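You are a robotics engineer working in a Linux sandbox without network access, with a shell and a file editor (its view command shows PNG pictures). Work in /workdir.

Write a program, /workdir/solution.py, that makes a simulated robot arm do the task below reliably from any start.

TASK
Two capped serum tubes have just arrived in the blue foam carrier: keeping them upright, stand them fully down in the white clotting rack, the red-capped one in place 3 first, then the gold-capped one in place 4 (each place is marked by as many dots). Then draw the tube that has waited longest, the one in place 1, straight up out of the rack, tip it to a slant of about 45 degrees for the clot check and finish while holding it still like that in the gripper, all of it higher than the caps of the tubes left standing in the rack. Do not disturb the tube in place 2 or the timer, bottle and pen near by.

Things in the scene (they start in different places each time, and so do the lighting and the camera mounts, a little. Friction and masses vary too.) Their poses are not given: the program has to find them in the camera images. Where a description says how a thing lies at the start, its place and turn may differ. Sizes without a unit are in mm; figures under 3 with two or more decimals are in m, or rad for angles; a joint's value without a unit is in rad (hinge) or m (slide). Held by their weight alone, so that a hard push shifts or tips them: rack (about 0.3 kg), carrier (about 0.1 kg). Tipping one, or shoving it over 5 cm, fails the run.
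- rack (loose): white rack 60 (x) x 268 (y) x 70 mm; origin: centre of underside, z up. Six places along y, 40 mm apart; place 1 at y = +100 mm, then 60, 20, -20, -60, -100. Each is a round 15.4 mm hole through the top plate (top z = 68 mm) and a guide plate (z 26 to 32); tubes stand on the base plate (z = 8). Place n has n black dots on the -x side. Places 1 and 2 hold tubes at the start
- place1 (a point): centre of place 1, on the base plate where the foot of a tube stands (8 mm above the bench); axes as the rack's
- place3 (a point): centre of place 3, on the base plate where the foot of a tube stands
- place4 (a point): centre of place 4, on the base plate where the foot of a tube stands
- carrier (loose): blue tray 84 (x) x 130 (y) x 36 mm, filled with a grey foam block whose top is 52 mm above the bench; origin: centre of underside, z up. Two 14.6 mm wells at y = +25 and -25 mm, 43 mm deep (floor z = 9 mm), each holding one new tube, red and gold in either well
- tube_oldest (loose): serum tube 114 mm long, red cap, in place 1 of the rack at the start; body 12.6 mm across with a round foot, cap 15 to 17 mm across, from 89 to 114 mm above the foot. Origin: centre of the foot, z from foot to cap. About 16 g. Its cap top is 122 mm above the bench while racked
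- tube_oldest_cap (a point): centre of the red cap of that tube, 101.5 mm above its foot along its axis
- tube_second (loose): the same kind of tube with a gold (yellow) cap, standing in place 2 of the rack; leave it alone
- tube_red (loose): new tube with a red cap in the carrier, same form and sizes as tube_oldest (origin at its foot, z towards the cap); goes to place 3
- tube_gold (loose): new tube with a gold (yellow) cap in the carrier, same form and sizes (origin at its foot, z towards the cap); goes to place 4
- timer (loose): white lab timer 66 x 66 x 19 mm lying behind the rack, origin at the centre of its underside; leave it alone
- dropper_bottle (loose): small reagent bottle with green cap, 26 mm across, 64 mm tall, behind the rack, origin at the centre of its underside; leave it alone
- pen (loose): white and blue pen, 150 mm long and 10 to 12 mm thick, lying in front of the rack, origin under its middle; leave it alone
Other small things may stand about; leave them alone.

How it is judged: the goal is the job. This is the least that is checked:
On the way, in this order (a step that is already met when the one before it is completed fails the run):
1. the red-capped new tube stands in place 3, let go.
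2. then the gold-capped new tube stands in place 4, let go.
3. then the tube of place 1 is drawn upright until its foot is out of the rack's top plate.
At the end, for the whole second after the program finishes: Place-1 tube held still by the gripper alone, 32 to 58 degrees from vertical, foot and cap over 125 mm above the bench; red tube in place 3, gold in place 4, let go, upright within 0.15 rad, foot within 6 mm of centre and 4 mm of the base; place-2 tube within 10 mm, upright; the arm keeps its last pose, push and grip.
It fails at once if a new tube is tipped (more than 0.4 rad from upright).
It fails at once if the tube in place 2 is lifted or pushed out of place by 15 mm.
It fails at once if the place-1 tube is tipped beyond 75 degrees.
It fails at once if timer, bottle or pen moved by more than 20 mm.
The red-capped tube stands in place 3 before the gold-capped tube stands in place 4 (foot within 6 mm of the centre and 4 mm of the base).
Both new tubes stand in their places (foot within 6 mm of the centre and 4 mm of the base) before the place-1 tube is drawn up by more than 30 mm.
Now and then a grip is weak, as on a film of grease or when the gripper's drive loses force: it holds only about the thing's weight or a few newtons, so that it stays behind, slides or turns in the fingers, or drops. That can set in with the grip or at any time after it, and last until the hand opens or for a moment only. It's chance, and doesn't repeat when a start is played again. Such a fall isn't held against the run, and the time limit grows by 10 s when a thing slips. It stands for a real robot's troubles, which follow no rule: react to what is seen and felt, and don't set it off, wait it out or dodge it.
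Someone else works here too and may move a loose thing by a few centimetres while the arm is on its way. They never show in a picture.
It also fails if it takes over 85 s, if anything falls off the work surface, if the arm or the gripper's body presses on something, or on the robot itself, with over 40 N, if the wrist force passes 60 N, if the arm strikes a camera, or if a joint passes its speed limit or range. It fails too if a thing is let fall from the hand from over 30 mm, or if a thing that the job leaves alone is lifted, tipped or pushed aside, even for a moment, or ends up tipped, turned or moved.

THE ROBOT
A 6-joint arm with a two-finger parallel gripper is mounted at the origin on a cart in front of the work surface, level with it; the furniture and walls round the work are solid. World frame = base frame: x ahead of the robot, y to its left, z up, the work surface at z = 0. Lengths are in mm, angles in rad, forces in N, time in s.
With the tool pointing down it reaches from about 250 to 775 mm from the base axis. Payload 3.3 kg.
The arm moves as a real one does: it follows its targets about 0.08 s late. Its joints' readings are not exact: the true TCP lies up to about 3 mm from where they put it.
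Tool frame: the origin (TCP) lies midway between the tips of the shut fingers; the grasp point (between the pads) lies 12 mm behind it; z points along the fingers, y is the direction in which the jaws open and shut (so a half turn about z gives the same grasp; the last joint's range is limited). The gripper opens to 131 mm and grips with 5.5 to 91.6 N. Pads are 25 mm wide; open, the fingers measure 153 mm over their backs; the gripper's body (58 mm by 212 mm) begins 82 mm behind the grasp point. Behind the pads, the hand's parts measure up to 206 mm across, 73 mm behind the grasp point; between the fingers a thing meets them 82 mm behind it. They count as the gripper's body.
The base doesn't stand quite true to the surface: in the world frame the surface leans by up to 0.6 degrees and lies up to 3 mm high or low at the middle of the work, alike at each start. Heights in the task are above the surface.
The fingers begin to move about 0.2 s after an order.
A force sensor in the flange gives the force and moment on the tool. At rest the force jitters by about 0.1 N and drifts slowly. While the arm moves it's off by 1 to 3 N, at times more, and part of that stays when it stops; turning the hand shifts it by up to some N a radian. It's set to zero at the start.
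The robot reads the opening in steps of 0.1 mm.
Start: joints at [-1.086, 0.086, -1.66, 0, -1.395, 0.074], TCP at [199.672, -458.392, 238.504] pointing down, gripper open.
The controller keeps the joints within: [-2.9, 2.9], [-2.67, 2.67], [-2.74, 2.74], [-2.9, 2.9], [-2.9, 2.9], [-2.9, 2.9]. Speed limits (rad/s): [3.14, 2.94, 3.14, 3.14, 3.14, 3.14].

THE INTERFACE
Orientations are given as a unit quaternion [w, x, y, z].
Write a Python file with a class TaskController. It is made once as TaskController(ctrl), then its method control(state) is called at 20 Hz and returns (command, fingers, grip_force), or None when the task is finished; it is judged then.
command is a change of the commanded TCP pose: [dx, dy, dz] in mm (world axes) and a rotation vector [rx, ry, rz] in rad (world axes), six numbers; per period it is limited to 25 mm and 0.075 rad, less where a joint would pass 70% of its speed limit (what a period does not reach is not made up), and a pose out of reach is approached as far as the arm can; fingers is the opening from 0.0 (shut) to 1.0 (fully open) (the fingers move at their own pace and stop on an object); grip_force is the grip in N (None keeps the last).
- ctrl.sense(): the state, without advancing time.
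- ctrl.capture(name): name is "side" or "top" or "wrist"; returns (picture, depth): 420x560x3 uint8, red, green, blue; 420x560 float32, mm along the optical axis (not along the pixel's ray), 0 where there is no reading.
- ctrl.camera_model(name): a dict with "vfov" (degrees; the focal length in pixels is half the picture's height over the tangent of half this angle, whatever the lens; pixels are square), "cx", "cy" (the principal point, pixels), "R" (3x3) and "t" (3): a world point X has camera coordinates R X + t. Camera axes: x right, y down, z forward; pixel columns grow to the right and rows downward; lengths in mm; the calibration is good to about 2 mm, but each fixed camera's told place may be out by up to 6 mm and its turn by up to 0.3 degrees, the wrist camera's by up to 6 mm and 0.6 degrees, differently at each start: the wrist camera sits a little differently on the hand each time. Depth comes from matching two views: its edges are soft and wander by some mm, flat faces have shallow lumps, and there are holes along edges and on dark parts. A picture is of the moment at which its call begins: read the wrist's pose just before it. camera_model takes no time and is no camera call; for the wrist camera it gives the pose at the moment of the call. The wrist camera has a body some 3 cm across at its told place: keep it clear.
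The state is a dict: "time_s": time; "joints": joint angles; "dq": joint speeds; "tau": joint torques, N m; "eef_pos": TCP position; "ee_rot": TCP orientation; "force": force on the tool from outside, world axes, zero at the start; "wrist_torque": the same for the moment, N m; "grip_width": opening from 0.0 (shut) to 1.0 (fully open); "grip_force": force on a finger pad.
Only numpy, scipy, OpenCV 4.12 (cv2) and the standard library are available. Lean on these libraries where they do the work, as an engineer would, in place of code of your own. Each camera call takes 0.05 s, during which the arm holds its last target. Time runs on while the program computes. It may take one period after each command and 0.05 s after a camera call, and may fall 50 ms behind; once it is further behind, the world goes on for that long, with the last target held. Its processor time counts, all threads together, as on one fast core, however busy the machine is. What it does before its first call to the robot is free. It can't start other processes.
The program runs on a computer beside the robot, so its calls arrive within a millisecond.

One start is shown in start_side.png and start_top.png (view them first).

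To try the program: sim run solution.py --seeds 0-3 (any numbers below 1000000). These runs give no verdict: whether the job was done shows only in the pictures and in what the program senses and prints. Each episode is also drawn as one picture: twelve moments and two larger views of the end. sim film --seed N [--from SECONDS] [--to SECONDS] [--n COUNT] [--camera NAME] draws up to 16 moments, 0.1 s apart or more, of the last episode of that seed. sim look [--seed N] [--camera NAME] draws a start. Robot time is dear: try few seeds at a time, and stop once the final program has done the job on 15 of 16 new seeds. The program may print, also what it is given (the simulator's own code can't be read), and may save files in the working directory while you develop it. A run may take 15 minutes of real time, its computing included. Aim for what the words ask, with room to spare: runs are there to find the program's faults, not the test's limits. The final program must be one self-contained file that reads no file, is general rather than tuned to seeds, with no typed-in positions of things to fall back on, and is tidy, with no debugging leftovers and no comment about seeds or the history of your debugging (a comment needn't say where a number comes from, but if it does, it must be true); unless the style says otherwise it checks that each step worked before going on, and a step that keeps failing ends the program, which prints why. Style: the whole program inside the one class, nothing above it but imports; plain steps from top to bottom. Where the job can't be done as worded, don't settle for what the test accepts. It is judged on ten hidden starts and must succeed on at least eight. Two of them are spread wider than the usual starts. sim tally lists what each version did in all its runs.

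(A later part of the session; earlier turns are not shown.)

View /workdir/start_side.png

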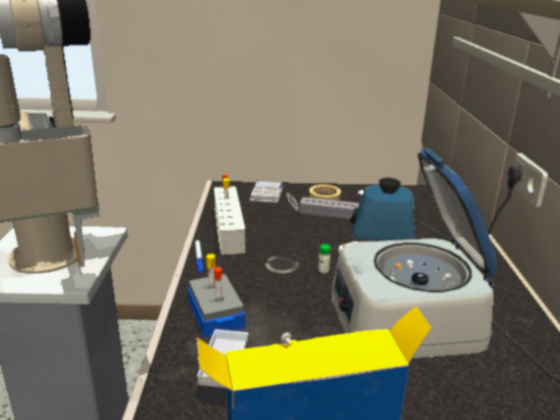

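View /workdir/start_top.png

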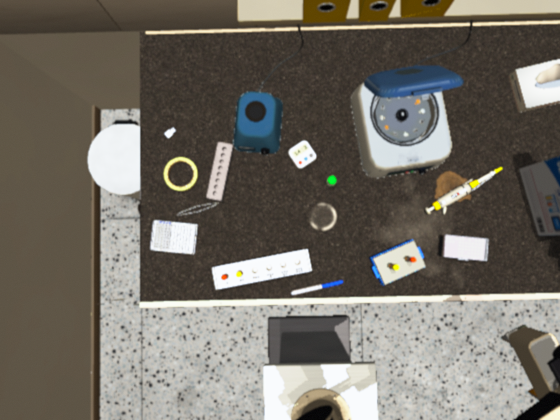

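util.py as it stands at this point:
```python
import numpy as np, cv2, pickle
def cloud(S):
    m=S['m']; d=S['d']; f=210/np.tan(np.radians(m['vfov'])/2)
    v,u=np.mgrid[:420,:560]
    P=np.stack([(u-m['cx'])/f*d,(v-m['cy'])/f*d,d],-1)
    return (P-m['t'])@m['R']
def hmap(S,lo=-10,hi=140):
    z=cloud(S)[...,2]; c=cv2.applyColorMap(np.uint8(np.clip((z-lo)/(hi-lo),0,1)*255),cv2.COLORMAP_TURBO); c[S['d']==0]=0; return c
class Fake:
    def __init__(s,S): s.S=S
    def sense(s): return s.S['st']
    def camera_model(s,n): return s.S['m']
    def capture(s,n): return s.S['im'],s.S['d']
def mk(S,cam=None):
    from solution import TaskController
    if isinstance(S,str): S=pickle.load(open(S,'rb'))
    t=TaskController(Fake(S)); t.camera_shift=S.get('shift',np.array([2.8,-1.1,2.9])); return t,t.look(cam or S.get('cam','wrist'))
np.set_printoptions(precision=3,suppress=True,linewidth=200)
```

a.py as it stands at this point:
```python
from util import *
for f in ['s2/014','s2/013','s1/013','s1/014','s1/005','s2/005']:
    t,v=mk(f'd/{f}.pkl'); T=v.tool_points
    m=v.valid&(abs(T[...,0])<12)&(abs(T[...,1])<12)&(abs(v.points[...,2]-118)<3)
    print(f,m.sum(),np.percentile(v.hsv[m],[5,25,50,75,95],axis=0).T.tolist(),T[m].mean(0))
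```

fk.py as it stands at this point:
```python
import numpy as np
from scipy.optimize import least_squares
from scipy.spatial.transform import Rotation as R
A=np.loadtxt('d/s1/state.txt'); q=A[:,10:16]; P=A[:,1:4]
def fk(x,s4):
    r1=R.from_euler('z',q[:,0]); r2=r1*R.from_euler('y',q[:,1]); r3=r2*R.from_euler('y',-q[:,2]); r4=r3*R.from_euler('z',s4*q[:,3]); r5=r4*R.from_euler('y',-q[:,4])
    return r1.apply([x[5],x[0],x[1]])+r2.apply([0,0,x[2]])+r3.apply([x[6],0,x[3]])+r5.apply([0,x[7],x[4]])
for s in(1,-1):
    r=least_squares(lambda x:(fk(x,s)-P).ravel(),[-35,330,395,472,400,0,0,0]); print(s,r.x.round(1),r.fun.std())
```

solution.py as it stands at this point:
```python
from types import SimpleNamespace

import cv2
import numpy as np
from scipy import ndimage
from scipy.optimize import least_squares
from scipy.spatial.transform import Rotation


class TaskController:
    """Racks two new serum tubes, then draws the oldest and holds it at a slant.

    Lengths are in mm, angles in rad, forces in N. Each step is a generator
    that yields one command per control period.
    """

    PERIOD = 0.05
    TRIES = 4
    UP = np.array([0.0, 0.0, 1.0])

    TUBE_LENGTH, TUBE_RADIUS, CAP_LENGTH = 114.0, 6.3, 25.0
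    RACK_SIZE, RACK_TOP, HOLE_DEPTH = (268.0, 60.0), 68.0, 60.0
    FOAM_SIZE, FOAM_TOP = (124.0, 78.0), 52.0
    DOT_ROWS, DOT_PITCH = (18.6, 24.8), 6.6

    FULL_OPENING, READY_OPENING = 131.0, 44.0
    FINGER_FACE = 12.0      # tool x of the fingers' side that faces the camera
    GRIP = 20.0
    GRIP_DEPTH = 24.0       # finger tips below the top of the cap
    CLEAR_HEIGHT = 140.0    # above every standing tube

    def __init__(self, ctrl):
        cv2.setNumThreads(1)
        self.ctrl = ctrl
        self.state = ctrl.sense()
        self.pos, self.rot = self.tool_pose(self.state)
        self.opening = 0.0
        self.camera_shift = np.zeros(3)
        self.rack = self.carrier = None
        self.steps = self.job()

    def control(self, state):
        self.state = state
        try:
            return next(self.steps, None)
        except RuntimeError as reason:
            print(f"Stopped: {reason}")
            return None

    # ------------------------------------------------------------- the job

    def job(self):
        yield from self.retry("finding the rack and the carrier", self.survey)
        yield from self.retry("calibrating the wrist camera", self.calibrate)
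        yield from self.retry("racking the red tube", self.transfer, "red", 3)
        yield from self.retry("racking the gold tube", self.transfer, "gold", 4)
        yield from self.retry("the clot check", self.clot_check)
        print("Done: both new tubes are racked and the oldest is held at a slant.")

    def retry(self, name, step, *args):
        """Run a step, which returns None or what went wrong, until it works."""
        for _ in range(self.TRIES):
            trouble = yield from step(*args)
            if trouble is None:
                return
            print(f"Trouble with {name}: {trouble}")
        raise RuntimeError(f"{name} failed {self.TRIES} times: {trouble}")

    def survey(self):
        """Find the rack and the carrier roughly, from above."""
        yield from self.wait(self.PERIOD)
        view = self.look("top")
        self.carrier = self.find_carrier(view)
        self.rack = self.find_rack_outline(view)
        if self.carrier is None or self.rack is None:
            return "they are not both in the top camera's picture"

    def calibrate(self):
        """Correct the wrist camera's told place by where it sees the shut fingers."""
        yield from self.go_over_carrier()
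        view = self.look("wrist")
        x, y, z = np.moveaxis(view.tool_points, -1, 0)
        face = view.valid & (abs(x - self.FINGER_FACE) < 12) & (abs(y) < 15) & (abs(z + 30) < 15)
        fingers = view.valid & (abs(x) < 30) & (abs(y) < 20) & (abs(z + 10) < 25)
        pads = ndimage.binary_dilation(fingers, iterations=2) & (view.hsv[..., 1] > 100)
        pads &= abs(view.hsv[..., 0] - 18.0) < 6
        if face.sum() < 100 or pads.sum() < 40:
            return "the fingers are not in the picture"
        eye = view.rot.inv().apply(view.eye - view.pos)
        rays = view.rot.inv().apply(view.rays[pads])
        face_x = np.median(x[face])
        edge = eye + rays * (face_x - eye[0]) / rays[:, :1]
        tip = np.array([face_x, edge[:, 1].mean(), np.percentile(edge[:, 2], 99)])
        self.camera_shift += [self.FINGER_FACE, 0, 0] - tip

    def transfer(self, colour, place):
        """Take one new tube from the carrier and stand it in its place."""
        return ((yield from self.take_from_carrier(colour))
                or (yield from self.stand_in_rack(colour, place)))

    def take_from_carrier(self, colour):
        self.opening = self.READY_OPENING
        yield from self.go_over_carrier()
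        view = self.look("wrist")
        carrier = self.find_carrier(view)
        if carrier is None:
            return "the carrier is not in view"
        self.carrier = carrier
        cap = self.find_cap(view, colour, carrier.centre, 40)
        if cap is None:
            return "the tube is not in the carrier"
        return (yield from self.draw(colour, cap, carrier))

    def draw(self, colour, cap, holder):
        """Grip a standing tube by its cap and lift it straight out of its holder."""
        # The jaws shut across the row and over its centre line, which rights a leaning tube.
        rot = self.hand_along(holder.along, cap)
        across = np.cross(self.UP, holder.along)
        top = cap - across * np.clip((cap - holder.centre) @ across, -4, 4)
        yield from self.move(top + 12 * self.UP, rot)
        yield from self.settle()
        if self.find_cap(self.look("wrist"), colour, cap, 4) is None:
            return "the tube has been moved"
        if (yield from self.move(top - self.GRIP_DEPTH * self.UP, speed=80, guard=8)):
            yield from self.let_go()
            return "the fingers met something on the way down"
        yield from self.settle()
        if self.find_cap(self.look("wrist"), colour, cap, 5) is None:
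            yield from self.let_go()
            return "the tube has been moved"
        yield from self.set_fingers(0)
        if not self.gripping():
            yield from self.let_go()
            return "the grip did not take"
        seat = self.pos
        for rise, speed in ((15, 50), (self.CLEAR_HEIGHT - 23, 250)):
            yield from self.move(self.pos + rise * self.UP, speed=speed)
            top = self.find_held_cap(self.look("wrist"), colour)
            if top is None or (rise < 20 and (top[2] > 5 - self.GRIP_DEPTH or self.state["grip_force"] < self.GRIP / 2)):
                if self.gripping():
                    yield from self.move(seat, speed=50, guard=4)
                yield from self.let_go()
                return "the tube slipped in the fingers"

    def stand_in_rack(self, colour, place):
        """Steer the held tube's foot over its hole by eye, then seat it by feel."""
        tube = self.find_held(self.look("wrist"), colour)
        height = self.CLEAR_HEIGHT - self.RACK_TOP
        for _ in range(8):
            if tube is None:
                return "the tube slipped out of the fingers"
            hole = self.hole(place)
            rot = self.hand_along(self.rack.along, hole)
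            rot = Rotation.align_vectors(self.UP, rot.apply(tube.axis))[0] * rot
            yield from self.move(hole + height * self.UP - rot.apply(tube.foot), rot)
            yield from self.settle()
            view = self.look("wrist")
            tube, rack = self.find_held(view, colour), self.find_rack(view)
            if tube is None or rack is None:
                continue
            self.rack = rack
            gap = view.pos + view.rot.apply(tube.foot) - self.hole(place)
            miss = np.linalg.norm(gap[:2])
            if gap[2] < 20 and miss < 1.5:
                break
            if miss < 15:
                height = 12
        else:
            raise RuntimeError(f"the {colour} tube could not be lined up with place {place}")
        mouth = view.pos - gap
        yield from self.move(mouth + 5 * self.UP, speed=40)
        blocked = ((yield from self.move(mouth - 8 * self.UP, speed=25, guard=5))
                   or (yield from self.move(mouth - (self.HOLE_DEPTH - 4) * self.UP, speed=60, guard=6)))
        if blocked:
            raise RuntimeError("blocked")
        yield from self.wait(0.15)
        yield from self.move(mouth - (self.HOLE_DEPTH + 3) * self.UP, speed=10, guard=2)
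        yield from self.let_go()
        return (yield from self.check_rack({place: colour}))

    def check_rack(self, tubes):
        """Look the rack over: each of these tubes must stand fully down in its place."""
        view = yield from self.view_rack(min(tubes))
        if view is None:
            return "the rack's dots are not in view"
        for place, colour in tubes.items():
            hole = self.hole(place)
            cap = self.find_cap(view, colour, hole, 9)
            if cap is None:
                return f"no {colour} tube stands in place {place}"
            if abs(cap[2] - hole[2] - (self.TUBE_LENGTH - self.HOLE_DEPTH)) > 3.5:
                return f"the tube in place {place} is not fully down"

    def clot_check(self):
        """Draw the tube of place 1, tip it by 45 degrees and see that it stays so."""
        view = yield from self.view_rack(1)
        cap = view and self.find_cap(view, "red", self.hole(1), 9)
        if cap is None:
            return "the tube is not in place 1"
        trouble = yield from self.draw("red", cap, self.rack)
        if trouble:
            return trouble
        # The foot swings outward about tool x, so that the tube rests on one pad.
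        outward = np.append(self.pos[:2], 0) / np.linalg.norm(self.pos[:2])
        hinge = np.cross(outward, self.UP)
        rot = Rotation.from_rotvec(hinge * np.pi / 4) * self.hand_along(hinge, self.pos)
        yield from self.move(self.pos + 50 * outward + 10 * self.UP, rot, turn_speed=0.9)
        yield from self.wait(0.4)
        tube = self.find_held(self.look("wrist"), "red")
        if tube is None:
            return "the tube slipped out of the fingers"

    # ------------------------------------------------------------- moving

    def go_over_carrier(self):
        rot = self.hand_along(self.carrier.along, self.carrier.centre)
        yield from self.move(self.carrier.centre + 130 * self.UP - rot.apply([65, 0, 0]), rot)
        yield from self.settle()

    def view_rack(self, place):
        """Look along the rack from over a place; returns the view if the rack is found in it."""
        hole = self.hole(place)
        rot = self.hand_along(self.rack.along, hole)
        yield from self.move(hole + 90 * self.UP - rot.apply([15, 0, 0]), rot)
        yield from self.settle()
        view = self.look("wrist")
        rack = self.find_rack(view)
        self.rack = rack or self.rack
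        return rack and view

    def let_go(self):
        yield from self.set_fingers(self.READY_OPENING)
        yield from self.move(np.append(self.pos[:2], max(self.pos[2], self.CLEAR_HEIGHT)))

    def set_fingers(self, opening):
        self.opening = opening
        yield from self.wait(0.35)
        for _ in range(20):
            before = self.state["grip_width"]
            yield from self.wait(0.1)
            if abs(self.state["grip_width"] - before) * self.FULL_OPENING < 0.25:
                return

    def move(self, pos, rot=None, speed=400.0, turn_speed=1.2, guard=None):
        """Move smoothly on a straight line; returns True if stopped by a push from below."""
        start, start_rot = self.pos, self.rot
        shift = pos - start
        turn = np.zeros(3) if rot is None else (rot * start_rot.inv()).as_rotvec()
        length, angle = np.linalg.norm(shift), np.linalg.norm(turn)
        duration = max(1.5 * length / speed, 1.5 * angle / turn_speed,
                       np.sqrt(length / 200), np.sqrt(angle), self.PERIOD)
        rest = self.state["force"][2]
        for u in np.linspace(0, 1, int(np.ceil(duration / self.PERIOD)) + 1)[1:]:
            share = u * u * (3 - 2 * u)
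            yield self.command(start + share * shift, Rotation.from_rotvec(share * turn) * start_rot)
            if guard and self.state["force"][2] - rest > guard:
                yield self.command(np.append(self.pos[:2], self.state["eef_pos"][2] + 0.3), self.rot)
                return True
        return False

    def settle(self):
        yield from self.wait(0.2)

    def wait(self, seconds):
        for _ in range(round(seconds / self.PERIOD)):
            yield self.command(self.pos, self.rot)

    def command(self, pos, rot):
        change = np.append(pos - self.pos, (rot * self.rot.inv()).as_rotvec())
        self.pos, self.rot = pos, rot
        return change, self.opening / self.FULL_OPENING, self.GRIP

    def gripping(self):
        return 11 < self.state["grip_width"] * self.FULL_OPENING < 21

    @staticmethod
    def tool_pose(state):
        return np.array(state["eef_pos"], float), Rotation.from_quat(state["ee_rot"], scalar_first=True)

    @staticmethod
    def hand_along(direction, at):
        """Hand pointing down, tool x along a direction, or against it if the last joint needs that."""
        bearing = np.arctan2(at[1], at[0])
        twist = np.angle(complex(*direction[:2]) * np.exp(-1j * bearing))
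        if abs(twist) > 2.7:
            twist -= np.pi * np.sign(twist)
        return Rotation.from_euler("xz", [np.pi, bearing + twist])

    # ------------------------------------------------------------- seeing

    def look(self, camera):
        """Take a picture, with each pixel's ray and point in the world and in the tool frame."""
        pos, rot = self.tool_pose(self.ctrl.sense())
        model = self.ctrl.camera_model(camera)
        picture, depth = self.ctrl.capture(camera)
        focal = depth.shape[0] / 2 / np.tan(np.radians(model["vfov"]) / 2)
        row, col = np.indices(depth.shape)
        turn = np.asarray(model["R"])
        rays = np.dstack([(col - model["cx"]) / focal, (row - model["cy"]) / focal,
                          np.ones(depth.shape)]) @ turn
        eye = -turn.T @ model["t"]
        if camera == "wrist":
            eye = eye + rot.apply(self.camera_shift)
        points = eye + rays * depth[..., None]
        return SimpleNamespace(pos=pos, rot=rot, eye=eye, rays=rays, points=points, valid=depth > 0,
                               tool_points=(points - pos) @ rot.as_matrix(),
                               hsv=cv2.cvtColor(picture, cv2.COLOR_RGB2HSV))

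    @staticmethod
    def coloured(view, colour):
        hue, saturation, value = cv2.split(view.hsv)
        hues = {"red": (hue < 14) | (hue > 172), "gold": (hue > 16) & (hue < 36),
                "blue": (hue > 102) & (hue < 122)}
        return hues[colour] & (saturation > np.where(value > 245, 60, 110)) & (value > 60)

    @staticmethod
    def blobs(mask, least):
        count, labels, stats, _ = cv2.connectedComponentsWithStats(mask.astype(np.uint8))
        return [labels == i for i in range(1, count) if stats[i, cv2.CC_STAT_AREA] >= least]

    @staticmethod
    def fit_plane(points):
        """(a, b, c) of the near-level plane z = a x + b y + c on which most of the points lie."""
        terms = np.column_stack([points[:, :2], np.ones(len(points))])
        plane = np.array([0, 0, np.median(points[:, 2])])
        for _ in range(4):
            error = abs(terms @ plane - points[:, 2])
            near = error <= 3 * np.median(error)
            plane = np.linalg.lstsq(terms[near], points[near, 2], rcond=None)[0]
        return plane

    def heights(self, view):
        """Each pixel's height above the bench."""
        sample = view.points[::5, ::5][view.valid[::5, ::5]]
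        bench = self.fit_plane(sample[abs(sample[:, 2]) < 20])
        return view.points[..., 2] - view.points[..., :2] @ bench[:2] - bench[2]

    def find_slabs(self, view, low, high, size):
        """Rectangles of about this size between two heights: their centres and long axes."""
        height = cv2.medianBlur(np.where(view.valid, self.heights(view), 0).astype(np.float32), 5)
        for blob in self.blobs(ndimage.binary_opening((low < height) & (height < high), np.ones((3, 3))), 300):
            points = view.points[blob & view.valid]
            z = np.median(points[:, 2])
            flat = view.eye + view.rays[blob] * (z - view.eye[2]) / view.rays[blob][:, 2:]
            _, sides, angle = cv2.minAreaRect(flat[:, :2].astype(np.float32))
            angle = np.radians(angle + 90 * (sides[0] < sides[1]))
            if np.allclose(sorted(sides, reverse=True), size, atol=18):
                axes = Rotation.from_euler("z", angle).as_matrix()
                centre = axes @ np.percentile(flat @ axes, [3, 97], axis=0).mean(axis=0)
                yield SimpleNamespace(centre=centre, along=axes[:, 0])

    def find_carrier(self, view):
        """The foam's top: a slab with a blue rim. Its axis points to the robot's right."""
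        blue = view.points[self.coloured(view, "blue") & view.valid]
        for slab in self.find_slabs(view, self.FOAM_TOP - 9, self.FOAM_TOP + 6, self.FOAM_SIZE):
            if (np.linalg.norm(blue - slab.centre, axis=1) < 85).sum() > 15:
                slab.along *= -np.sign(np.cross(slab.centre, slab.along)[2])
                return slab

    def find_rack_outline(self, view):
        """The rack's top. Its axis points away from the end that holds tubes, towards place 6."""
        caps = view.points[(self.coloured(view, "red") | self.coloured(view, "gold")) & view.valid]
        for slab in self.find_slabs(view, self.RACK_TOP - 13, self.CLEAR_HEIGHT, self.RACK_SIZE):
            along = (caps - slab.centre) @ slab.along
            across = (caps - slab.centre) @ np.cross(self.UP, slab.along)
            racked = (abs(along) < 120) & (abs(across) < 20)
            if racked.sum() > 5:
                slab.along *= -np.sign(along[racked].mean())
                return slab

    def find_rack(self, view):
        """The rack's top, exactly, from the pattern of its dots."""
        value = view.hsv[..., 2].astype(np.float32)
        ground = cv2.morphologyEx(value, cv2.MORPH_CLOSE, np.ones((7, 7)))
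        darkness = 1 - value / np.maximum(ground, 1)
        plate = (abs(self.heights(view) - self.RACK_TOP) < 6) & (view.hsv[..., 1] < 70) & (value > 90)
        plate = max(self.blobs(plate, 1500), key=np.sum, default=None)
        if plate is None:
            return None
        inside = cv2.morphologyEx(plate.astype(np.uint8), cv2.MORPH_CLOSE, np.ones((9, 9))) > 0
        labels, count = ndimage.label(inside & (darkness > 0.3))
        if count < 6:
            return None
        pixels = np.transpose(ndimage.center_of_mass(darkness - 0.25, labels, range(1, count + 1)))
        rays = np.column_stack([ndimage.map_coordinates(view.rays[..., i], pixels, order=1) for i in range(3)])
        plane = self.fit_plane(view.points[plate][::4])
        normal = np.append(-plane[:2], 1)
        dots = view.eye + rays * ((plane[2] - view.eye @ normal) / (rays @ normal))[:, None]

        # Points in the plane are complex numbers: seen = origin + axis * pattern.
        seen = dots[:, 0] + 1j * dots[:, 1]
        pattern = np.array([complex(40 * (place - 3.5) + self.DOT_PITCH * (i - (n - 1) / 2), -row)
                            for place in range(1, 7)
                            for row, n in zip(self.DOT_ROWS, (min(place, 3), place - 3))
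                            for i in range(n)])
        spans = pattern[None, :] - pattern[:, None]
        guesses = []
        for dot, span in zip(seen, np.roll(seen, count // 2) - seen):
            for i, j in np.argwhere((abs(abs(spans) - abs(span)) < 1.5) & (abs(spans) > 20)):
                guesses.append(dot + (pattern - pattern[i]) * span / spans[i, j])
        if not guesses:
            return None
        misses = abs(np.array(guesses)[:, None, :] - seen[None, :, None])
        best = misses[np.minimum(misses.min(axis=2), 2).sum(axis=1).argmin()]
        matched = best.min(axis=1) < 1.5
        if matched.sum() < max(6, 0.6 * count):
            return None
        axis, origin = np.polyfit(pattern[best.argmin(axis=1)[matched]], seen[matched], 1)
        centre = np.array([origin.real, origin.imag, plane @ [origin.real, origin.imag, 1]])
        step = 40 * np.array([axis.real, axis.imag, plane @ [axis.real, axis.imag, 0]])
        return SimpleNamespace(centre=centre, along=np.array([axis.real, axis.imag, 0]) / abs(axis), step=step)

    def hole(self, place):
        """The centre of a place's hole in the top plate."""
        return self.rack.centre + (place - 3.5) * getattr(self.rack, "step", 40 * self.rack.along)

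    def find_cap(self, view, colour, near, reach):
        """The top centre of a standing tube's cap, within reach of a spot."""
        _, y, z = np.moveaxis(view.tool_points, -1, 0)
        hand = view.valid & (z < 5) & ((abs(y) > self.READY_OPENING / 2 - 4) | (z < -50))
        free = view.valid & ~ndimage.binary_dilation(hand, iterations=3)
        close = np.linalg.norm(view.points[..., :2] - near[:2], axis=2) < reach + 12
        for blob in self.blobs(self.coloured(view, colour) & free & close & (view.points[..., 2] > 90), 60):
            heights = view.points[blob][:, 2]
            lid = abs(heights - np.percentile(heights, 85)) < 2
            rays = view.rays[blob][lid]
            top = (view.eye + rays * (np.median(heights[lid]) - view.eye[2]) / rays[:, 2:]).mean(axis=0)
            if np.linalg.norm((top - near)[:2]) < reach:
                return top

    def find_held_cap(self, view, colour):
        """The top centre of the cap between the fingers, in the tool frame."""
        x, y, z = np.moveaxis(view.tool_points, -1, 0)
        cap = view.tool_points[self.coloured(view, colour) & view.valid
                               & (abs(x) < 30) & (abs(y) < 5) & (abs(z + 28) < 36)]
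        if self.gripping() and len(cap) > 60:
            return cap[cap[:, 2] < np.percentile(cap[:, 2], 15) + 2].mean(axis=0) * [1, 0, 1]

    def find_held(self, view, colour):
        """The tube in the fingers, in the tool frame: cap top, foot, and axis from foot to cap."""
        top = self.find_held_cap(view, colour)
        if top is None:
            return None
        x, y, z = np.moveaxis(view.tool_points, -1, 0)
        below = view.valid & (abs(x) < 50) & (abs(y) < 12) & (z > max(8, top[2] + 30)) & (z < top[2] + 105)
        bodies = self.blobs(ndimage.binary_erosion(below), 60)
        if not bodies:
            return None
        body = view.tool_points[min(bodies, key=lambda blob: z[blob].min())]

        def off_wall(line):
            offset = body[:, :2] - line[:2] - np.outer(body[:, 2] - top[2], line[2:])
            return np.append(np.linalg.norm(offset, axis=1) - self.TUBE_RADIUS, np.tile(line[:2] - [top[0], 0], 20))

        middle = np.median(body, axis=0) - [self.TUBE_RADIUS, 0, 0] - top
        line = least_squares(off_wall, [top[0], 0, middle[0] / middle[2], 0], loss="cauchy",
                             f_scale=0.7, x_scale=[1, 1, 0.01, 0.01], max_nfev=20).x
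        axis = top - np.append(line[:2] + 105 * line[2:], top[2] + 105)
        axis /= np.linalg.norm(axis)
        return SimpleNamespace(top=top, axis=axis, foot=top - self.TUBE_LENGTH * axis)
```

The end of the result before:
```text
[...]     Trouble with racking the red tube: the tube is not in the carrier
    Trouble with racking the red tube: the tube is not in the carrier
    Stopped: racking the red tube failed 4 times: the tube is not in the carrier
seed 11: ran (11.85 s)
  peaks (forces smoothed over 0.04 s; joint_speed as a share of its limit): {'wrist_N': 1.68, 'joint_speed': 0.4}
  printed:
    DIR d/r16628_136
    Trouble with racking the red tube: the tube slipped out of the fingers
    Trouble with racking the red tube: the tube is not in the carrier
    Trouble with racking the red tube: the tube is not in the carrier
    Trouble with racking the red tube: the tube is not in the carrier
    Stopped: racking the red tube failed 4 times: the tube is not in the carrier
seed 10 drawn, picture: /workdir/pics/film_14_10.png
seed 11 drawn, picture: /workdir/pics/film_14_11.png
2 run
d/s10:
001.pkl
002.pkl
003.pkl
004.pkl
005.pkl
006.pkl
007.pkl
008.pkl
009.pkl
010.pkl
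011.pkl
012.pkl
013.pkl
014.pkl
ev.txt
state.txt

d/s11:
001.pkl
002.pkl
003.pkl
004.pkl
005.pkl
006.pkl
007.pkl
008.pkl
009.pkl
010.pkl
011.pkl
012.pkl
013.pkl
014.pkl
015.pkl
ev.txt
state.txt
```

```bash
cd /workdir; python3 -c "
from util import *
I=[pickle.load(open(f'd/{f}.pkl','rb')) for f in ['s10/013','s10/014','s11/014','s11/015']]
cv2.imwrite('m.png',np.vstack([np.hstack([I[i]['im'][...,::-1],I[i+1]['im'][...,::-1],hmap(I[i+1],-10,70)]) for i in (0,2)]))"
sed -i "s#A=np.loadtxt('d/s1/state.txt')#A=np.vstack([np.loadtxt(f'd/s{i}/state.txt') for i in range(1,10)])#; s#r3.apply(\[x\[6\],0,x\[3\]\])#r3.apply([x[6],0,x[3]])+(r5*R.from_euler('z',q[:,5])).apply([x[8],x[9],0])#; s/400,0,0,0\]/400,0,0,0,0,0]/" fk.py; python3 fk.py; tail -qn1 d/s[2-9]/state.txt
```

View /workdir/m.png

```text
1 [ 1.380e+01  2.776e+02  3.911e+02  4.701e+02  3.472e+02  2.000e+00
 -3.000e-01 -5.060e+01 -1.000e-01  1.000e-01] 1.8793714364486735
-1 [-224.1  235.4  373.7  473.8  284.5   -8.8    4.2  177.5    3.    13.9] 10.014639157189077
32.75 679.43 173.30 234.26 -0.87 -0.53 0.28 14.60 20.00 0.00 0.33 0.05 -1.95 -0.17 -0.36 1.78
43.30 531.16 199.25 236.57 -0.42 0.00 0.24 14.60 20.00 0.00 0.47 -0.32 -2.28 -0.20 -0.41 1.84
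33.20 629.97 222.20 234.56 -0.25 0.19 -2.10 14.60 20.00 0.00 0.43 -0.03 -2.04 -0.18 -0.36 1.80
32.10 627.09 181.89 235.35 -2.48 -1.37 -1.33 14.60 20.00 0.00 0.37 -0.07 -2.07 -0.18 -0.36 1.80
32.70 479.04 264.71 234.57 -0.66 0.34 1.45 14.60 20.00 0.00 0.63 -0.38 -2.32 -0.21 -0.42 1.85
32.85 580.49 283.61 233.00 -1.42 -0.73 0.75 14.60 20.00 0.00 0.55 -0.09 -2.09 -0.19 -0.36 1.81
32.95 512.99 255.10 234.02 -0.10 -0.34 -2.85 14.60 20.00 0.00 0.57 -0.30 -2.27 -0.21 -0.40 1.84
31.80 624.12 144.08 235.28 -1.22 -0.82 0.29 14.60 20.00 0.00 0.32 -0.11 -2.10 -0.18 -0.37 1.81
```

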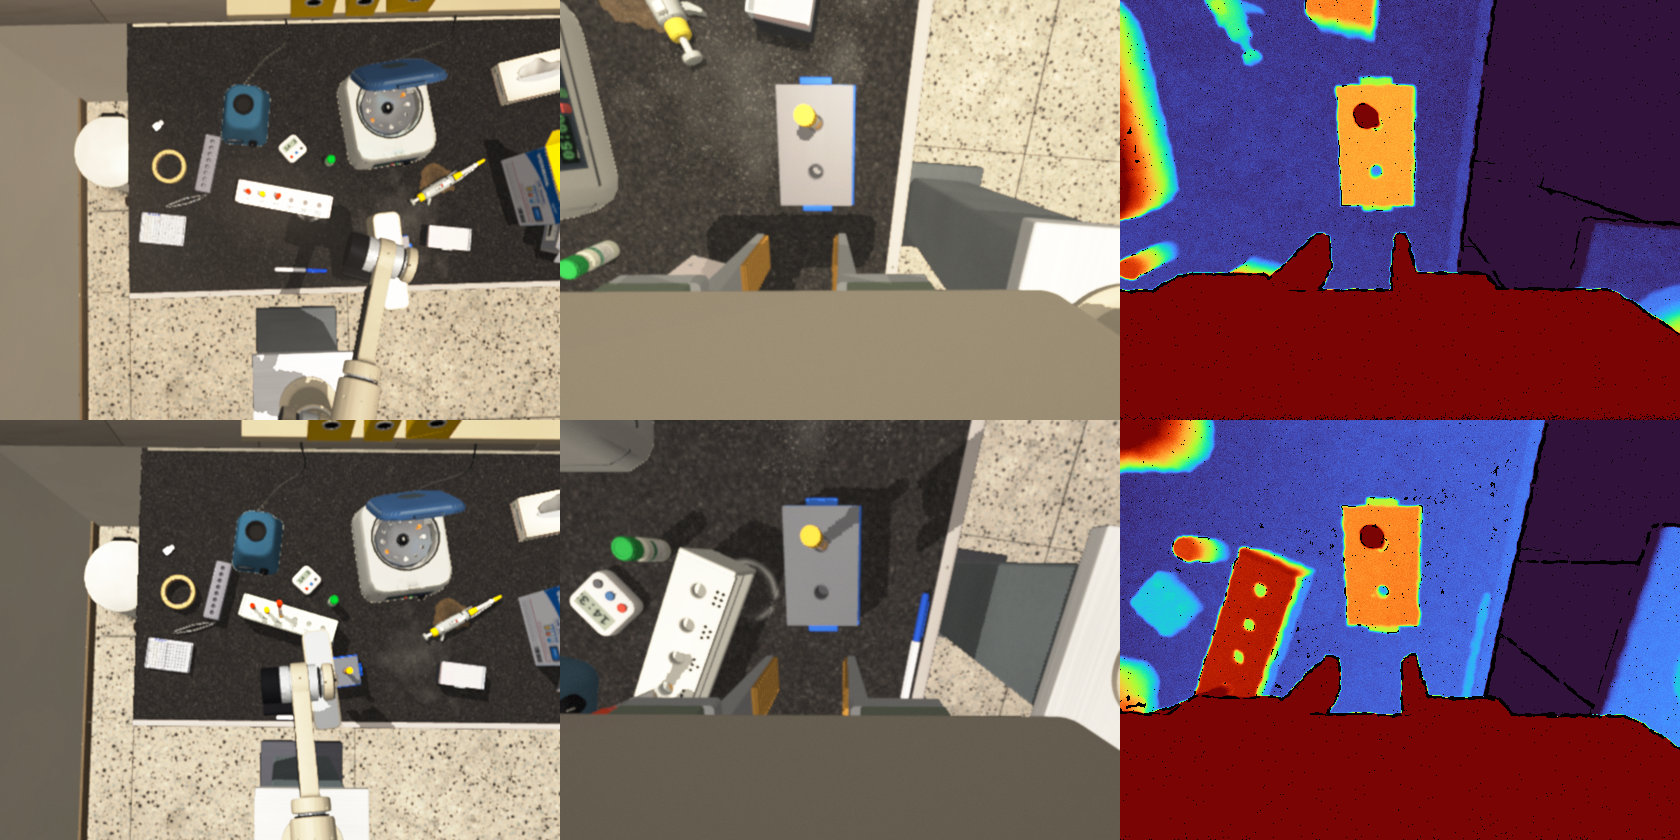

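```bash
cd /workdir; cp solution.py v4.py; python3 - <<'E'
s=open('solution.py').read()
def rep(a,b):
    global s
    assert a in s,a
    s=s.replace(a,b)
def between(a,b,new):
    global s
    i=s.index(a); j=s.index(b,i) if b else len(s); s=s[:i]+new+s[j:]
rep('''    that yields one command per control period.
''','''    that yields one command per control period, and returns None if it worked
    or else a few words on what went wrong.
''')
rep("TRIES = 4","TRIES = 5")
rep("TUBE_LENGTH, TUBE_RADIUS, CAP_LENGTH = 114.0, 6.3, 25.0","TUBE_LENGTH, TUBE_RADIUS = 114.0, 6.3\n    CAP_LENGTH, CAP_RADIUS = 25.0, 7.5")
between("    FULL_OPENING","    def control",'''    FULL_OPENING, READY_OPENING, NARROW_OPENING = 131.0, 44.0, 30.0
    PAD_CORNER = np.array([12.0, 0.0, -2.0])  # tool frame: tip of the shut pads, on the camera's side
    GRIP = 20.0
    CLEAR_HEIGHT = 140.0                      # above every standing tube

    def __init__(self, ctrl):
        cv2.setNumThreads(1)
        self.ctrl = ctrl
        self.state = ctrl.sense()
        self.home = self.tool_pose(self.state)
        self.pos, self.rot = self.home        # the commanded pose
        self.opening = 0.0
        self.camera_shift = np.zeros(3)
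        self.rack = self.carrier = self.first_overview = self.overview = None
        self.lifted = False                   # the tube being worked on may have left its holder
        self.steps = self.job()

''')
rep('''"""Run a step, which returns None or what went wrong, until it works."""
''','''"""Run a step until it works; end the program if it keeps failing."""
        self.lifted = False
''')
between("    def survey","    def calibrate",'''    def survey(self):
        """Find the rack and the carrier roughly, from above, with the arm out of the way."""
        yield from self.move(*self.home)
        self.overview = self.look("top")
        self.first_overview = self.first_overview or self.overview
        self.carrier = self.find_carrier(self.overview) or self.carrier
        self.rack = self.find_rack_outline(self.overview) or self.rack
        if self.carrier is None or self.rack is None:
            return "they are not both in the top camera's picture"

''')
rep('''        yield from self.go_over_carrier()
        view = self.look("wrist")
        x, y''','''        view = yield from self.view_carrier()
        x, y''')
rep("abs(x - self.FINGER_FACE)","abs(x - self.PAD_CORNER[0])")
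rep("[self.FINGER_FACE, 0, 0] - tip","self.PAD_CORNER - tip")
between("    def transfer","    def set_fingers",'''    def transfer(self, colour, place):
        """Take one new tube from the carrier, or from where it fell, and stand it in its place."""
        if not self.gripping():
            self.opening = self.READY_OPENING
            if self.lifted and (yield from self.check_place(colour, place)) is None:
                return None
            trouble = yield from self.take_from_carrier(colour)
            if trouble:
                return trouble
        return (yield from self.stand_in_rack(colour, place))

    def take_from_carrier(self, colour):
        view = yield from self.view_carrier()
        carrier = self.find_carrier(view)
        self.carrier = carrier or self.carrier
        cap = carrier and self.find_cap(view, colour, carrier.centre, 38)
        if cap is not None:
            return (yield from self.draw_from(carrier, colour, cap))
        if self.lifted:
            return (yield from self.recover(colour, 1 if colour == "red" else 2))
        yield from self.survey()
        return "the tube is not seen in the carrier"

    def draw_from(self, holder, colour, cap):
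        """Draw a tube with the jaws across the row and over its centre line, which rights the tube."""
        across = np.cross(self.UP, holder.along)
        aim = cap - across * np.clip((cap - holder.centre) @ across, -4, 4)
        return (yield from self.draw(colour, cap, aim, self.hand_along(holder.along, cap)))

    def draw(self, colour, cap, aim, rot):
        """Grip a standing tube by its cap and pull it out along the fingers."""
        out = rot.apply([0, 0, -1])
        view = yield from self.look_from(aim + 12 * out, rot)
        if self.find_cap(view, colour, cap, 5) is None:
            return "the tube has been moved"
        seat = aim - self.CAP_LENGTH * out
        blocked = yield from self.move(seat, speed=65, guard=6)
        yield from self.wait(0.15)
        if blocked or self.find_cap(self.look("wrist"), colour, cap, 6) is None:
            yield from self.let_go()
            return "the fingers did not get round the cap"
        yield from self.set_fingers(0)
        before = self.find_held_cap(self.look("wrist"), colour)
        after = self.find_held_cap((yield from self.look_from(seat + 15 * out, speed=45)), colour)
        if before is None or after is None or self.grip_is_weak() or np.median(after[:, 2]) > np.median(before[:, 2]) + 3:
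            yield from self.move(seat, speed=45, guard=3)
            yield from self.let_go()
            return "the tube did not come up with the fingers"
        self.lifted = True
        yield from self.move(seat + (self.CLEAR_HEIGHT - 8) * out, speed=250)
        if not self.gripping():
            return "the tube slipped out of the fingers"

    def stand_in_rack(self, colour, place):
        """Steer the held tube's foot over its hole by eye, then seat it by feel."""
        tube = self.find_held(self.look("wrist"), colour)
        height = self.CLEAR_HEIGHT - self.RACK_TOP
        for _ in range(6):
            if tube is None:
                return "the tube is not seen in the fingers"
            rot = self.hand_along(self.rack.along, self.hole(place))
            rot = Rotation.align_vectors(self.UP, rot.apply(tube.axis))[0] * rot
            view = yield from self.look_from(self.hole(place) + height * self.UP - rot.apply(tube.foot), rot)
            tube, rack = self.find_held(view, colour), self.find_rack(view)
            if tube is None or rack is None:
                trouble = "the rack's dots are not seen" if tube else "the tube is not seen in the fingers"
                break
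            self.rack = rack
            gap = view.pos + view.rot.apply(tube.foot) - self.hole(place)
            miss, low = np.linalg.norm(gap[:2]), gap[2] < 20
            trouble = "the tube does not line up with its hole"
            if low and miss < 2.5:
                trouble = yield from self.seat(view.pos - gap)
                break
            if low and miss > 12:
                break
            if miss < 12:
                height = 12
        if trouble:
            yield from self.rise(self.CLEAR_HEIGHT + self.TUBE_LENGTH - self.CAP_LENGTH)
            return trouble
        yield from self.let_go()
        return (yield from self.check_place(colour, place))

    def seat(self, mouth):
        """Lower the tube onto the base plate, from the hand position that has its foot in the hole's mouth."""
        yield from self.move(np.append(mouth[:2], min(self.pos[2], mouth[2] + 5)), speed=40)
        for depth, speed in ((8, 25), (self.HOLE_DEPTH - 4, 55)):
            if (yield from self.move(mouth - depth * self.UP, speed=speed, guard=5)):
                through_guide = mouth[2] - self.pos[2] > self.HOLE_DEPTH - 15
                return None if through_guide else "the tube met something on its way down"
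        yield from self.wait(0.15)
        yield from self.move(mouth - (self.HOLE_DEPTH + 3) * self.UP, speed=10, guard=2)

    def check_place(self, colour, place):
        """The tube must be seen standing fully down in its place."""
        view = yield from self.view_rack(place)
        cap = view and self.find_cap(view, colour, self.hole(place), 9)
        if cap is None:
            return f"no {colour} tube is seen standing in place {place}"
        if abs(cap[2] - self.hole(place)[2] - (self.TUBE_LENGTH - self.HOLE_DEPTH)) > 3.5:
            return f"the tube in place {place} is not fully down"

    def clot_check(self):
        """Draw the tube of place 1, tip it to 45 degrees and see that it stays so."""
        if not self.gripping():
            self.opening = self.READY_OPENING
            trouble = yield from self.take_oldest()
            if trouble:
                return trouble
        trouble = "the grip is weak" if self.grip_is_weak() else (yield from self.slant())
        if trouble and self.gripping():
            yield from self.stand_in_rack("red", 1)
        return trouble

    def take_oldest(self):
        view = yield from self.view_rack(1)
        cap = view and self.find_cap(view, "red", self.hole(1), 9)
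        if cap is not None:
            return (yield from self.draw_from(self.rack, "red", cap))
        if self.lifted:
            return (yield from self.recover("red", 3))
        yield from self.survey()
        return "the tube is not seen in place 1"

    def slant(self):
        """Swing the foot away from the robot about tool x, so that the tube rests on one pad."""
        tube = self.find_held(self.look("wrist"), "red")
        if tube is None:
            return "the tube is not seen in the fingers"
        outward = self.unit(self.pos * [1, 1, 0])
        hinge = np.cross(outward, self.UP)
        rot = self.hand_along(hinge, self.pos)
        axis = rot.apply(tube.axis)
        lean = np.arctan2(-axis @ outward, axis[2])
        swing = np.arccos(min(1, np.cos(np.pi / 4) / np.hypot(axis @ outward, axis[2]))) - lean
        pos = np.append((self.pos + 50 * outward)[:2], self.CLEAR_HEIGHT + self.TUBE_LENGTH)
        yield from self.move(pos, Rotation.from_rotvec(swing * hinge) * rot, turn_speed=0.9)
        first = self.find_held(self.look("wrist"), "red")
        yield from self.wait(0.6)
        view = self.look("wrist")
        tube = self.find_held(view, "red")
        if first is None or tube is None:
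            return "the tube is not seen in the fingers"
        if abs((tube.top - first.top) @ tube.axis) > 1.5 or np.linalg.norm(tube.foot - first.foot) > 5:
            return "the tube moves in the fingers"
        if abs(np.arccos(view.rot.apply(tube.axis)[2]) - np.pi / 4) > 0.15:
            return "the tube is at the wrong slant"
        if (view.pos + view.rot.apply(tube.foot))[2] < self.CLEAR_HEIGHT:
            return "the tube hangs too low"

    # ------------------------------------------------------------- after a fall

    def recover(self, colour, twin_place):
        """Find a fallen tube and take it by its cap. Another of its colour stands in twin_place."""
        yield from self.survey()
        for spot in self.find_new_caps(colour, self.hole(twin_place))[:2]:
            rot = self.hand_along(np.cross(spot, self.UP), spot)
            above = np.append(spot[:2], self.CLEAR_HEIGHT + 40)
            view = yield from self.look_from(above - rot.apply([60, 0, 0]), rot)
            tube = self.find_loose(view, colour, spot)
            if tube is None:
                continue
            print(f"The {colour}-capped tube fell; picking it up.")
            cap = self.find_cap(view, colour, tube.top, 10)
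            if tube.axis[2] > 0.8 and cap is not None:
                rot = Rotation.align_vectors(tube.axis, self.UP)[0] * self.hand_along(self.rack.along, spot)
                return (yield from self.draw(colour, cap, tube.top + 5 * tube.axis, rot))
            room = self.find_room(self.overview, tube)
            if room is None:
                raise RuntimeError("there is no free patch of bench on which to regrip the fallen tube")
            return ((yield from self.lay_in_room(view, tube, room))
                    or (yield from self.take_lying(colour, room)))
        return "the fallen tube is not found"

    def lay_in_room(self, view, tube, room):
        """Pinch a lying tube from above and lay it where the hand has room to lean."""
        rot = self.hand_along(-tube.axis, tube.top)
        for reach in (55, 42, 70, 85, 12):
            pinch = tube.top - reach * tube.axis - 4 * self.UP
            x, y, z = rot.inv().apply(view.points[view.valid] - pinch).T
            if ((abs(x) < 16) & (abs(abs(y) - 21) < 9) & (abs(z + 55) < 50)).sum() < 25:
                break
        else:
            raise RuntimeError("the fallen tube lies too close to other things to be picked up")
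        axis = rot.inv().apply(tube.axis)
        self.opening = self.NARROW_OPENING
        yield from self.travel(pinch, rot)
        if not (yield from self.touch_down(pinch)):
            yield from self.rise(self.CLEAR_HEIGHT)
            return "the fingers did not get round the fallen tube"
        yield from self.set_fingers(0)
        yield from self.rise(self.CLEAR_HEIGHT + 40)
        if not self.gripping():
            return "the fallen tube did not come up"
        rot = self.hand_along(-np.sign(axis[0]) * room.along, room.top)
        rot = Rotation.align_vectors(-room.along, rot.apply(axis))[0] * rot
        pinch = room.top + reach * room.along - 4 * self.UP
        yield from self.travel(pinch, rot)
        yield from self.touch_down(pinch)
        yield from self.set_fingers(self.NARROW_OPENING)
        yield from self.rise(self.CLEAR_HEIGHT)

    def take_lying(self, colour, room):
        """Take a lying tube's cap with the hand at 45 degrees; leaning the other way then rights the tube."""
        yield from self.travel(room.top - 10 * room.along, self.hand_along(room.along, room.top))
        tube = self.find_loose((yield from self.look_from(self.pos)), colour, room.top)
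        for height in (self.CLEAR_HEIGHT, 35):
            if tube is None:
                break
            along = self.unit(-tube.axis * [1, 1, 0])
            rot = self.hand_along(along, tube.top) * Rotation.from_euler("y", np.pi / 4)
            view = yield from self.look_from(tube.top - 15 * along + height * self.UP, rot)
            if height < self.CLEAR_HEIGHT:
                tube = self.find_loose(view, colour, tube.top) or tube
        if tube is None:
            return "the tube is not seen where it was laid"
        yield from self.touch_down(tube.top - 19 * tube.axis + 2 * self.UP)
        yield from self.set_fingers(0)
        yield from self.rise(self.CLEAR_HEIGHT + self.TUBE_LENGTH)
        yield from self.move(self.pos, self.hand_along(room.along, room.top))
        if not self.gripping():
            return "the fallen tube did not come up"

    # ------------------------------------------------------------- moving

    def view_carrier(self):
        rot = self.hand_along(self.carrier.along, self.carrier.centre)
        return (yield from self.look_from(self.carrier.centre + 130 * self.UP - rot.apply([65, 0, 0]), rot))

    def view_rack(self, place):
        """Look along the rack from over a place; returns the view, or None if the rack is not in it."""
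        for _ in range(2):
            hole = self.hole(place)
            rot = self.hand_along(self.rack.along, hole)
            view = yield from self.look_from(hole + 100 * self.UP - rot.apply([15, 0, 0]), rot)
            rack = self.find_rack(view)
            if rack is None:
                return None
            self.rack = rack
            if np.linalg.norm(self.hole(place) - hole) < 10:
                break
        return view

    def look_from(self, pos, rot=None, speed=400.0):
        yield from self.move(pos, rot, speed)
        yield from self.wait(0.2)
        return self.look("wrist")

    def travel(self, spot, rot):
        """Go high over a spot, turning the hand the way round that the last joint allows."""
        goal = np.append(spot[:2], self.CLEAR_HEIGHT + 40)
        twists = self.twist(self.rot.apply([1, 0, 0]), self.pos), self.twist(rot.apply([1, 0, 0]), goal)
        if np.ptp(twists) > 2:
            half = (self.pos + goal) / 2
            yield from self.move(half, self.hand_along(Rotation.from_euler("z", np.mean(twists)).apply(half), half))
        yield from self.move(goal, rot)

    def touch_down(self, pos):
        """Go down gently to a spot just over the bench; returns whether the hand got there."""
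        yield from self.move(pos + 14 * self.UP, speed=200)
        yield from self.wait(0.2)
        if (yield from self.move(pos, speed=18, guard=3)):
            yield from self.move(self.pos + self.UP)
        return self.pos[2] < pos[2] + 5

    def rise(self, height):
        yield from self.move(np.append(self.pos[:2], max(self.pos[2], height)), speed=250)

    def let_go(self):
        yield from self.set_fingers(self.READY_OPENING)
        yield from self.rise(max(self.CLEAR_HEIGHT, self.pos[2] + 40))

''')
rep('''    def settle(self):
        yield from self.wait(0.2)

''','')
rep('''        return 11 < self.state["grip_width"] * self.FULL_OPENING < 21
''','''        return self.opening == 0 and 10 < self.state["grip_width"] * self.FULL_OPENING < 21

    def grip_is_weak(self):
        return self.state["grip_force"] < self.GRIP / 2
''')
between('''    @staticmethod
    def hand_along''',"    # ------------------------------------------------------------- seeing",'''    @staticmethod
    def unit(vector):
        return vector / np.linalg.norm(vector, axis=-1, keepdims=True)

    @staticmethod
    def twist(direction, at):
        """The level angle from the arm's bearing to a direction."""
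        return np.angle(complex(*direction[:2]) / complex(*at[:2]))

    def hand_along(self, direction, at):
        """Hand pointing down, tool x along a direction, or against it if the last joint needs that."""
        if abs(self.twist(direction, at)) > 2.7:
            direction = -direction
        return Rotation.from_euler("xz", [np.pi, np.arctan2(direction[1], direction[0])])

''')
rep('''                slab.along *= -np.sign(along[racked].mean())
''','''                slab.along *= -np.sign(along[racked].mean())
                slab.step = 40 * slab.along
''')
rep('getattr(self.rack, "step", 40 * self.rack.along)','self.rack.step')
rep('''        _, y, z = np.moveaxis(view.tool_points, -1, 0)
        hand = view.valid & (z < 5) & ((abs(y) > self.READY_OPENING / 2 - 4) | (z < -50))
        free = view.valid & ~ndimage.binary_dilation(hand, iterations=3)
        close = np.linalg.norm(view.points[..., :2] - near[:2], axis=2) < reach + 12
        for blob in self.blobs(self.coloured(view, colour) & free & close & (view.points[..., 2] > 90), 60):''','''        close = (np.linalg.norm(view.points[..., :2] - near[:2], axis=2) < reach + 12) & (view.points[..., 2] > 90)
        for blob in self.blobs(self.coloured(view, colour) & self.off_hand(view) & close, 60):''')
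rep('''    @staticmethod
    def blobs''','''    def off_hand(self, view):
        """The pixels that have a depth and do not show the open hand."""
        _, y, z = np.moveaxis(view.tool_points, -1, 0)
        hand = view.valid & (z < 5) & ((abs(y) > self.READY_OPENING / 2 - 4) | (z < -50))
        return view.valid & ~ndimage.binary_dilation(hand, iterations=3)

    @staticmethod
    def blobs''')
between("    def find_held_cap",None,'''    def find_held_cap(self, view, colour):
        """The points of the cap between the fingers, in the tool frame."""
        x, y, z = np.moveaxis(view.tool_points, -1, 0)
        cap = self.coloured(view, colour) & view.valid & (abs(x) < 30) & (abs(y) < 5) & (abs(z + 28) < 36)
        if self.gripping() and cap.sum() > 60:
            return view.tool_points[cap]

    def find_held(self, view, colour):
        """The tube in the fingers, in the tool frame."""
        cap = self.find_held_cap(view, colour)
        if cap is None:
            return None
        _, y, z = np.moveaxis(view.tool_points, -1, 0)
        distance = np.linalg.norm(view.tool_points - np.median(cap, axis=0), axis=2)
        beyond = view.valid & (abs(y) < 12) & (z > 8) & (distance > 28) & (distance < 102)
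        bodies = self.blobs(ndimage.binary_erosion(beyond), 60)
        if bodies:
            body = view.tool_points[min(bodies, key=lambda blob: distance[blob].min())]
            return self.fit_tube(cap, body, view.rot.inv().apply(view.eye - view.pos))

    def find_loose(self, view, colour, near):
        """A tube at any slope with its cap near a spot: a thin ridge in the depth that runs from the cap."""
        free = self.off_hand(view)
        caps = [view.points[blob] for blob in self.blobs(self.coloured(view, colour) & free, 100)]
        cap = min(caps, key=lambda points: np.linalg.norm(np.median(points, axis=0) - near), default=None)
        if cap is None or np.linalg.norm(np.median(cap, axis=0) - near) > 60:
            return None
        centre = np.median(cap, axis=0)
        width = int(20 * view.focal / np.linalg.norm(centre - view.eye)) | 1
        ridge = cv2.morphologyEx(cv2.medianBlur(view.depth, 5), cv2.MORPH_BLACKHAT, np.ones((width, width))) > 5
        offsets = view.points[ridge & free] - centre
        offsets = offsets[abs(np.linalg.norm(offsets, axis=1) - 58) < 38]
        if len(offsets) < 60:
            return None
        directions = self.unit(offsets[::len(offsets) // 200 + 1])
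        along = directions @ offsets.T
        on_line = (along > 0) & ((offsets ** 2).sum(axis=1) - along ** 2 < 8 ** 2)
        body = centre + offsets[on_line[(on_line & (along < 50)).sum(axis=1).argmax()]]
        if len(body) > 60:
            return self.fit_tube(cap[np.linalg.norm(cap - centre, axis=1) < 25], body, view.eye)

    def fit_tube(self, cap, body, eye):
        """Fit two cylinders to surface points; gives the cap's top, the foot and the axis from foot to cap."""
        start = np.median(cap, axis=0)
        down = self.unit(np.median(body, axis=0) - start)
        walls, radii = body, self.TUBE_RADIUS
        start = start + self.TUBE_RADIUS * self.unit(start - eye)
        for _ in range(2):
            side = self.unit(np.cross(down, start - eye))
            sideways = np.array([side, np.cross(side, down)])

            def off_wall(change):
                line = self.unit(down + change[2:] @ sideways / 100)
                return np.linalg.norm(np.cross(walls - start - change[:2] @ sideways, line), axis=1) - radii

            change = least_squares(off_wall, [0, 3, 0, 3], loss="cauchy", f_scale=0.7, max_nfev=20).x
            start, down = start + change[:2] @ sideways, self.unit(down + change[2:] @ sideways / 100)
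            along = (cap - start) @ down
            end = np.median(along[along < np.percentile(along, 5) + 2])
            start = start + end * down
            skirt = cap[abs(along - end - 14) < 9]
            walls = np.vstack([body, skirt])
            radii = np.repeat([self.TUBE_RADIUS, self.CAP_RADIUS], [len(body), len(skirt)])
        return SimpleNamespace(top=start, axis=-down, foot=start + self.TUBE_LENGTH * down)

    def find_new_caps(self, colour, twin_hole):
        """Spots where the top camera sees a cap's colour that it did not see at first, largest first."""
        view = self.overview
        old = ndimage.binary_dilation(self.coloured(self.first_overview, colour))
        spots = []
        for blob in sorted(self.blobs(self.coloured(view, colour) & view.valid, 12), key=np.sum, reverse=True):
            spot = np.median(view.points[blob], axis=0)
            twin = np.linalg.norm((spot - twin_hole)[:2]) < 18 and spot[2] > self.RACK_TOP
            reachable = 300 < np.linalg.norm(spot[:2]) < 740 and -20 < spot[2] < 170
            if old[blob].mean() < 0.5 and reachable and not twin:
                spots.append(spot)
        return spots

    def find_room(self, view, tube):
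        """The nearest bare patch of bench on which a tube can lie with room behind its cap for the leaning hand."""
        height = cv2.medianBlur(np.where(view.valid, self.heights(view), 0).astype(np.float32), 3)
        bare = (abs(height) < 10) & (abs(view.hsv[..., 2] - np.median(view.hsv[..., 2][abs(height) < 5])) < 90)
        offsets = view.points - (tube.top + tube.foot) / 2
        itself = (abs(offsets @ tube.axis) < 70) & (np.linalg.norm(np.cross(offsets, tube.axis), axis=2) < 20)
        taken = (view.valid & ~bare & ~itself & (np.linalg.norm(view.points[..., :2], axis=2) < 900))[::2, ::2]
        rays, height = view.rays[::2, ::2][taken], np.maximum(height[::2, ::2][taken], 0)
        things = view.eye + rays * (height - view.eye[2])[:, None] / rays[:, 2:]
        lying = self.bench_height + self.CAP_RADIUS
        spots = [np.array([radius * np.cos(bearing), radius * np.sin(bearing), lying])
                 for radius in range(420, 660, 25) for bearing in np.arange(-0.7, 0.7, 0.06)]
        for spot in sorted(spots, key=lambda spot: np.linalg.norm(spot - tube.top)):
            for twist in (-1.6, -1.2, -2.0):
                angle = np.arctan2(spot[1], spot[0]) + twist
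                direction = np.array([np.cos(angle), np.sin(angle), 0])
                along, across = (things - spot) @ direction, abs((things - spot) @ np.cross(self.UP, direction))
                under_tube = (abs(along - 45) < 85) & (across < 38)
                ceiling = np.where(along < -25, 22 + 0.9 * abs(along + 80), 75)
                under_hand = (abs(along + 85) < 215) & (across < 125) & (height > ceiling)
                if (under_tube | under_hand).sum() < 2:
                    return SimpleNamespace(top=spot, along=direction)
''')
rep("def find_room(self, view, tube):","def find_room(self, view, tube, bench):")
rep("self.bench_height +","bench +")
rep("room = self.find_room(self.overview, tube)","bench = np.median((view.points[..., 2] - self.heights(view))[view.valid])\n            room = self.find_room(self.overview, tube, bench)")
rep('''points=points, valid=depth > 0,
                               tool_points''','''points=points, depth=depth, focal=focal,
                               valid=depth > 0, tool_points''')
between("        for height in (self.CLEAR_HEIGHT, 35):","        yield from self.touch_down(tube.top - 19",'''        if tube is None:
            return "the tube is not seen where it was laid"
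        rot = self.hand_along(-tube.axis, tube.top) * Rotation.from_euler("y", np.pi / 4)
        pinch = tube.top - 19 * tube.axis + 2 * self.UP
        yield from self.travel(pinch, rot)
''')
rep("self.touch_down(tube.top - 19 * tube.axis + 2 * self.UP)","self.touch_down(pinch)")
open('solution.py','w').write(s)
E
cat > a.py <<'E'
from util import *
import re,v4,time
from types import SimpleNamespace as N
E=[]
for s in range(2,10):
    for l in open(f'd/s{s}/ev.txt'):
        m=re.search(r'#(\d+) find_held (\w+)',l)
        if m:
            t,v=mk(f'd/s{s}/{int(m[1]):03d}.pkl'); o=v4.TaskController(t.ctrl); t0=time.time(); a=t.find_held(v,m[2]); t0=time.time()-t0; b=o.find_held(v,m[2])
            E.append(np.r_[a.top-b.top,a.foot-b.foot,t0])
E=np.array(E); print(E.mean(0),E.std(0),abs(E).max(0),sep='\n')
for s in range(1,12):
    t,v=mk(f'd/s{s}/001.pkl'); t0=time.time(); print(s,t.find_room(v,N(top=np.array([480,-50,7.]),foot=np.array([480,64,7.]),axis=np.array([0,-1.,0])),0),time.time()-t0)
E
python3 a.py
```

```text
[-1.076  0.484  0.239  0.274 -0.312  0.26   0.022]
[0.528 0.435 0.239 0.382 0.267 0.226 0.002]
[2.088 1.57  0.811 0.946 1.068 0.819 0.03 ]
1 namespace(top=array([618.017,  49.547,   7.5  ]), along=array([ 0.051, -0.999,  0.   ])) 0.13547468185424805
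2 namespace(top=array([469.906,   9.399,   7.5  ]), along=array([ 0.381, -0.925,  0.   ])) 0.04371380805969238
3 namespace(top=array([ 398.743, -197.557,    7.5  ]), along=array([-0.089, -0.996,  0.   ])) 0.12588810920715332
4 namespace(top=array([390.524, 213.344,   7.5  ]), along=array([ 0.454, -0.891,  0.   ])) 0.21389007568359375
5 namespace(top=array([436.13 ,  88.408,   7.5  ]), along=array([ 0.17 , -0.985,  0.   ])) 0.10967421531677246
6 namespace(top=array([613.934,  86.517,   7.5  ]), along=array([ 0.111, -0.994,  0.   ])) 0.15260052680969238
7 None 0.33771204948425293
8 namespace(top=array([ 386.846, -163.556,    7.5  ]), along=array([-0.029, -1.   ,  0.   ])) 0.1088554859161377
9 namespace(top=array([ 407.875, -233.534,    7.5  ]), along=array([-0.149, -0.989,  0.   ])) 0.1544647216796875
10 namespace(top=array([444.644, -17.795,   7.5  ]), along=array([ 0.325, -0.946,  0.   ])) 0.04292750358581543
11 namespace(top=array([422.41 , 139.982,   7.5  ]), along=array([ 0.287, -0.958,  0.   ])) 0.1607837677001953
```

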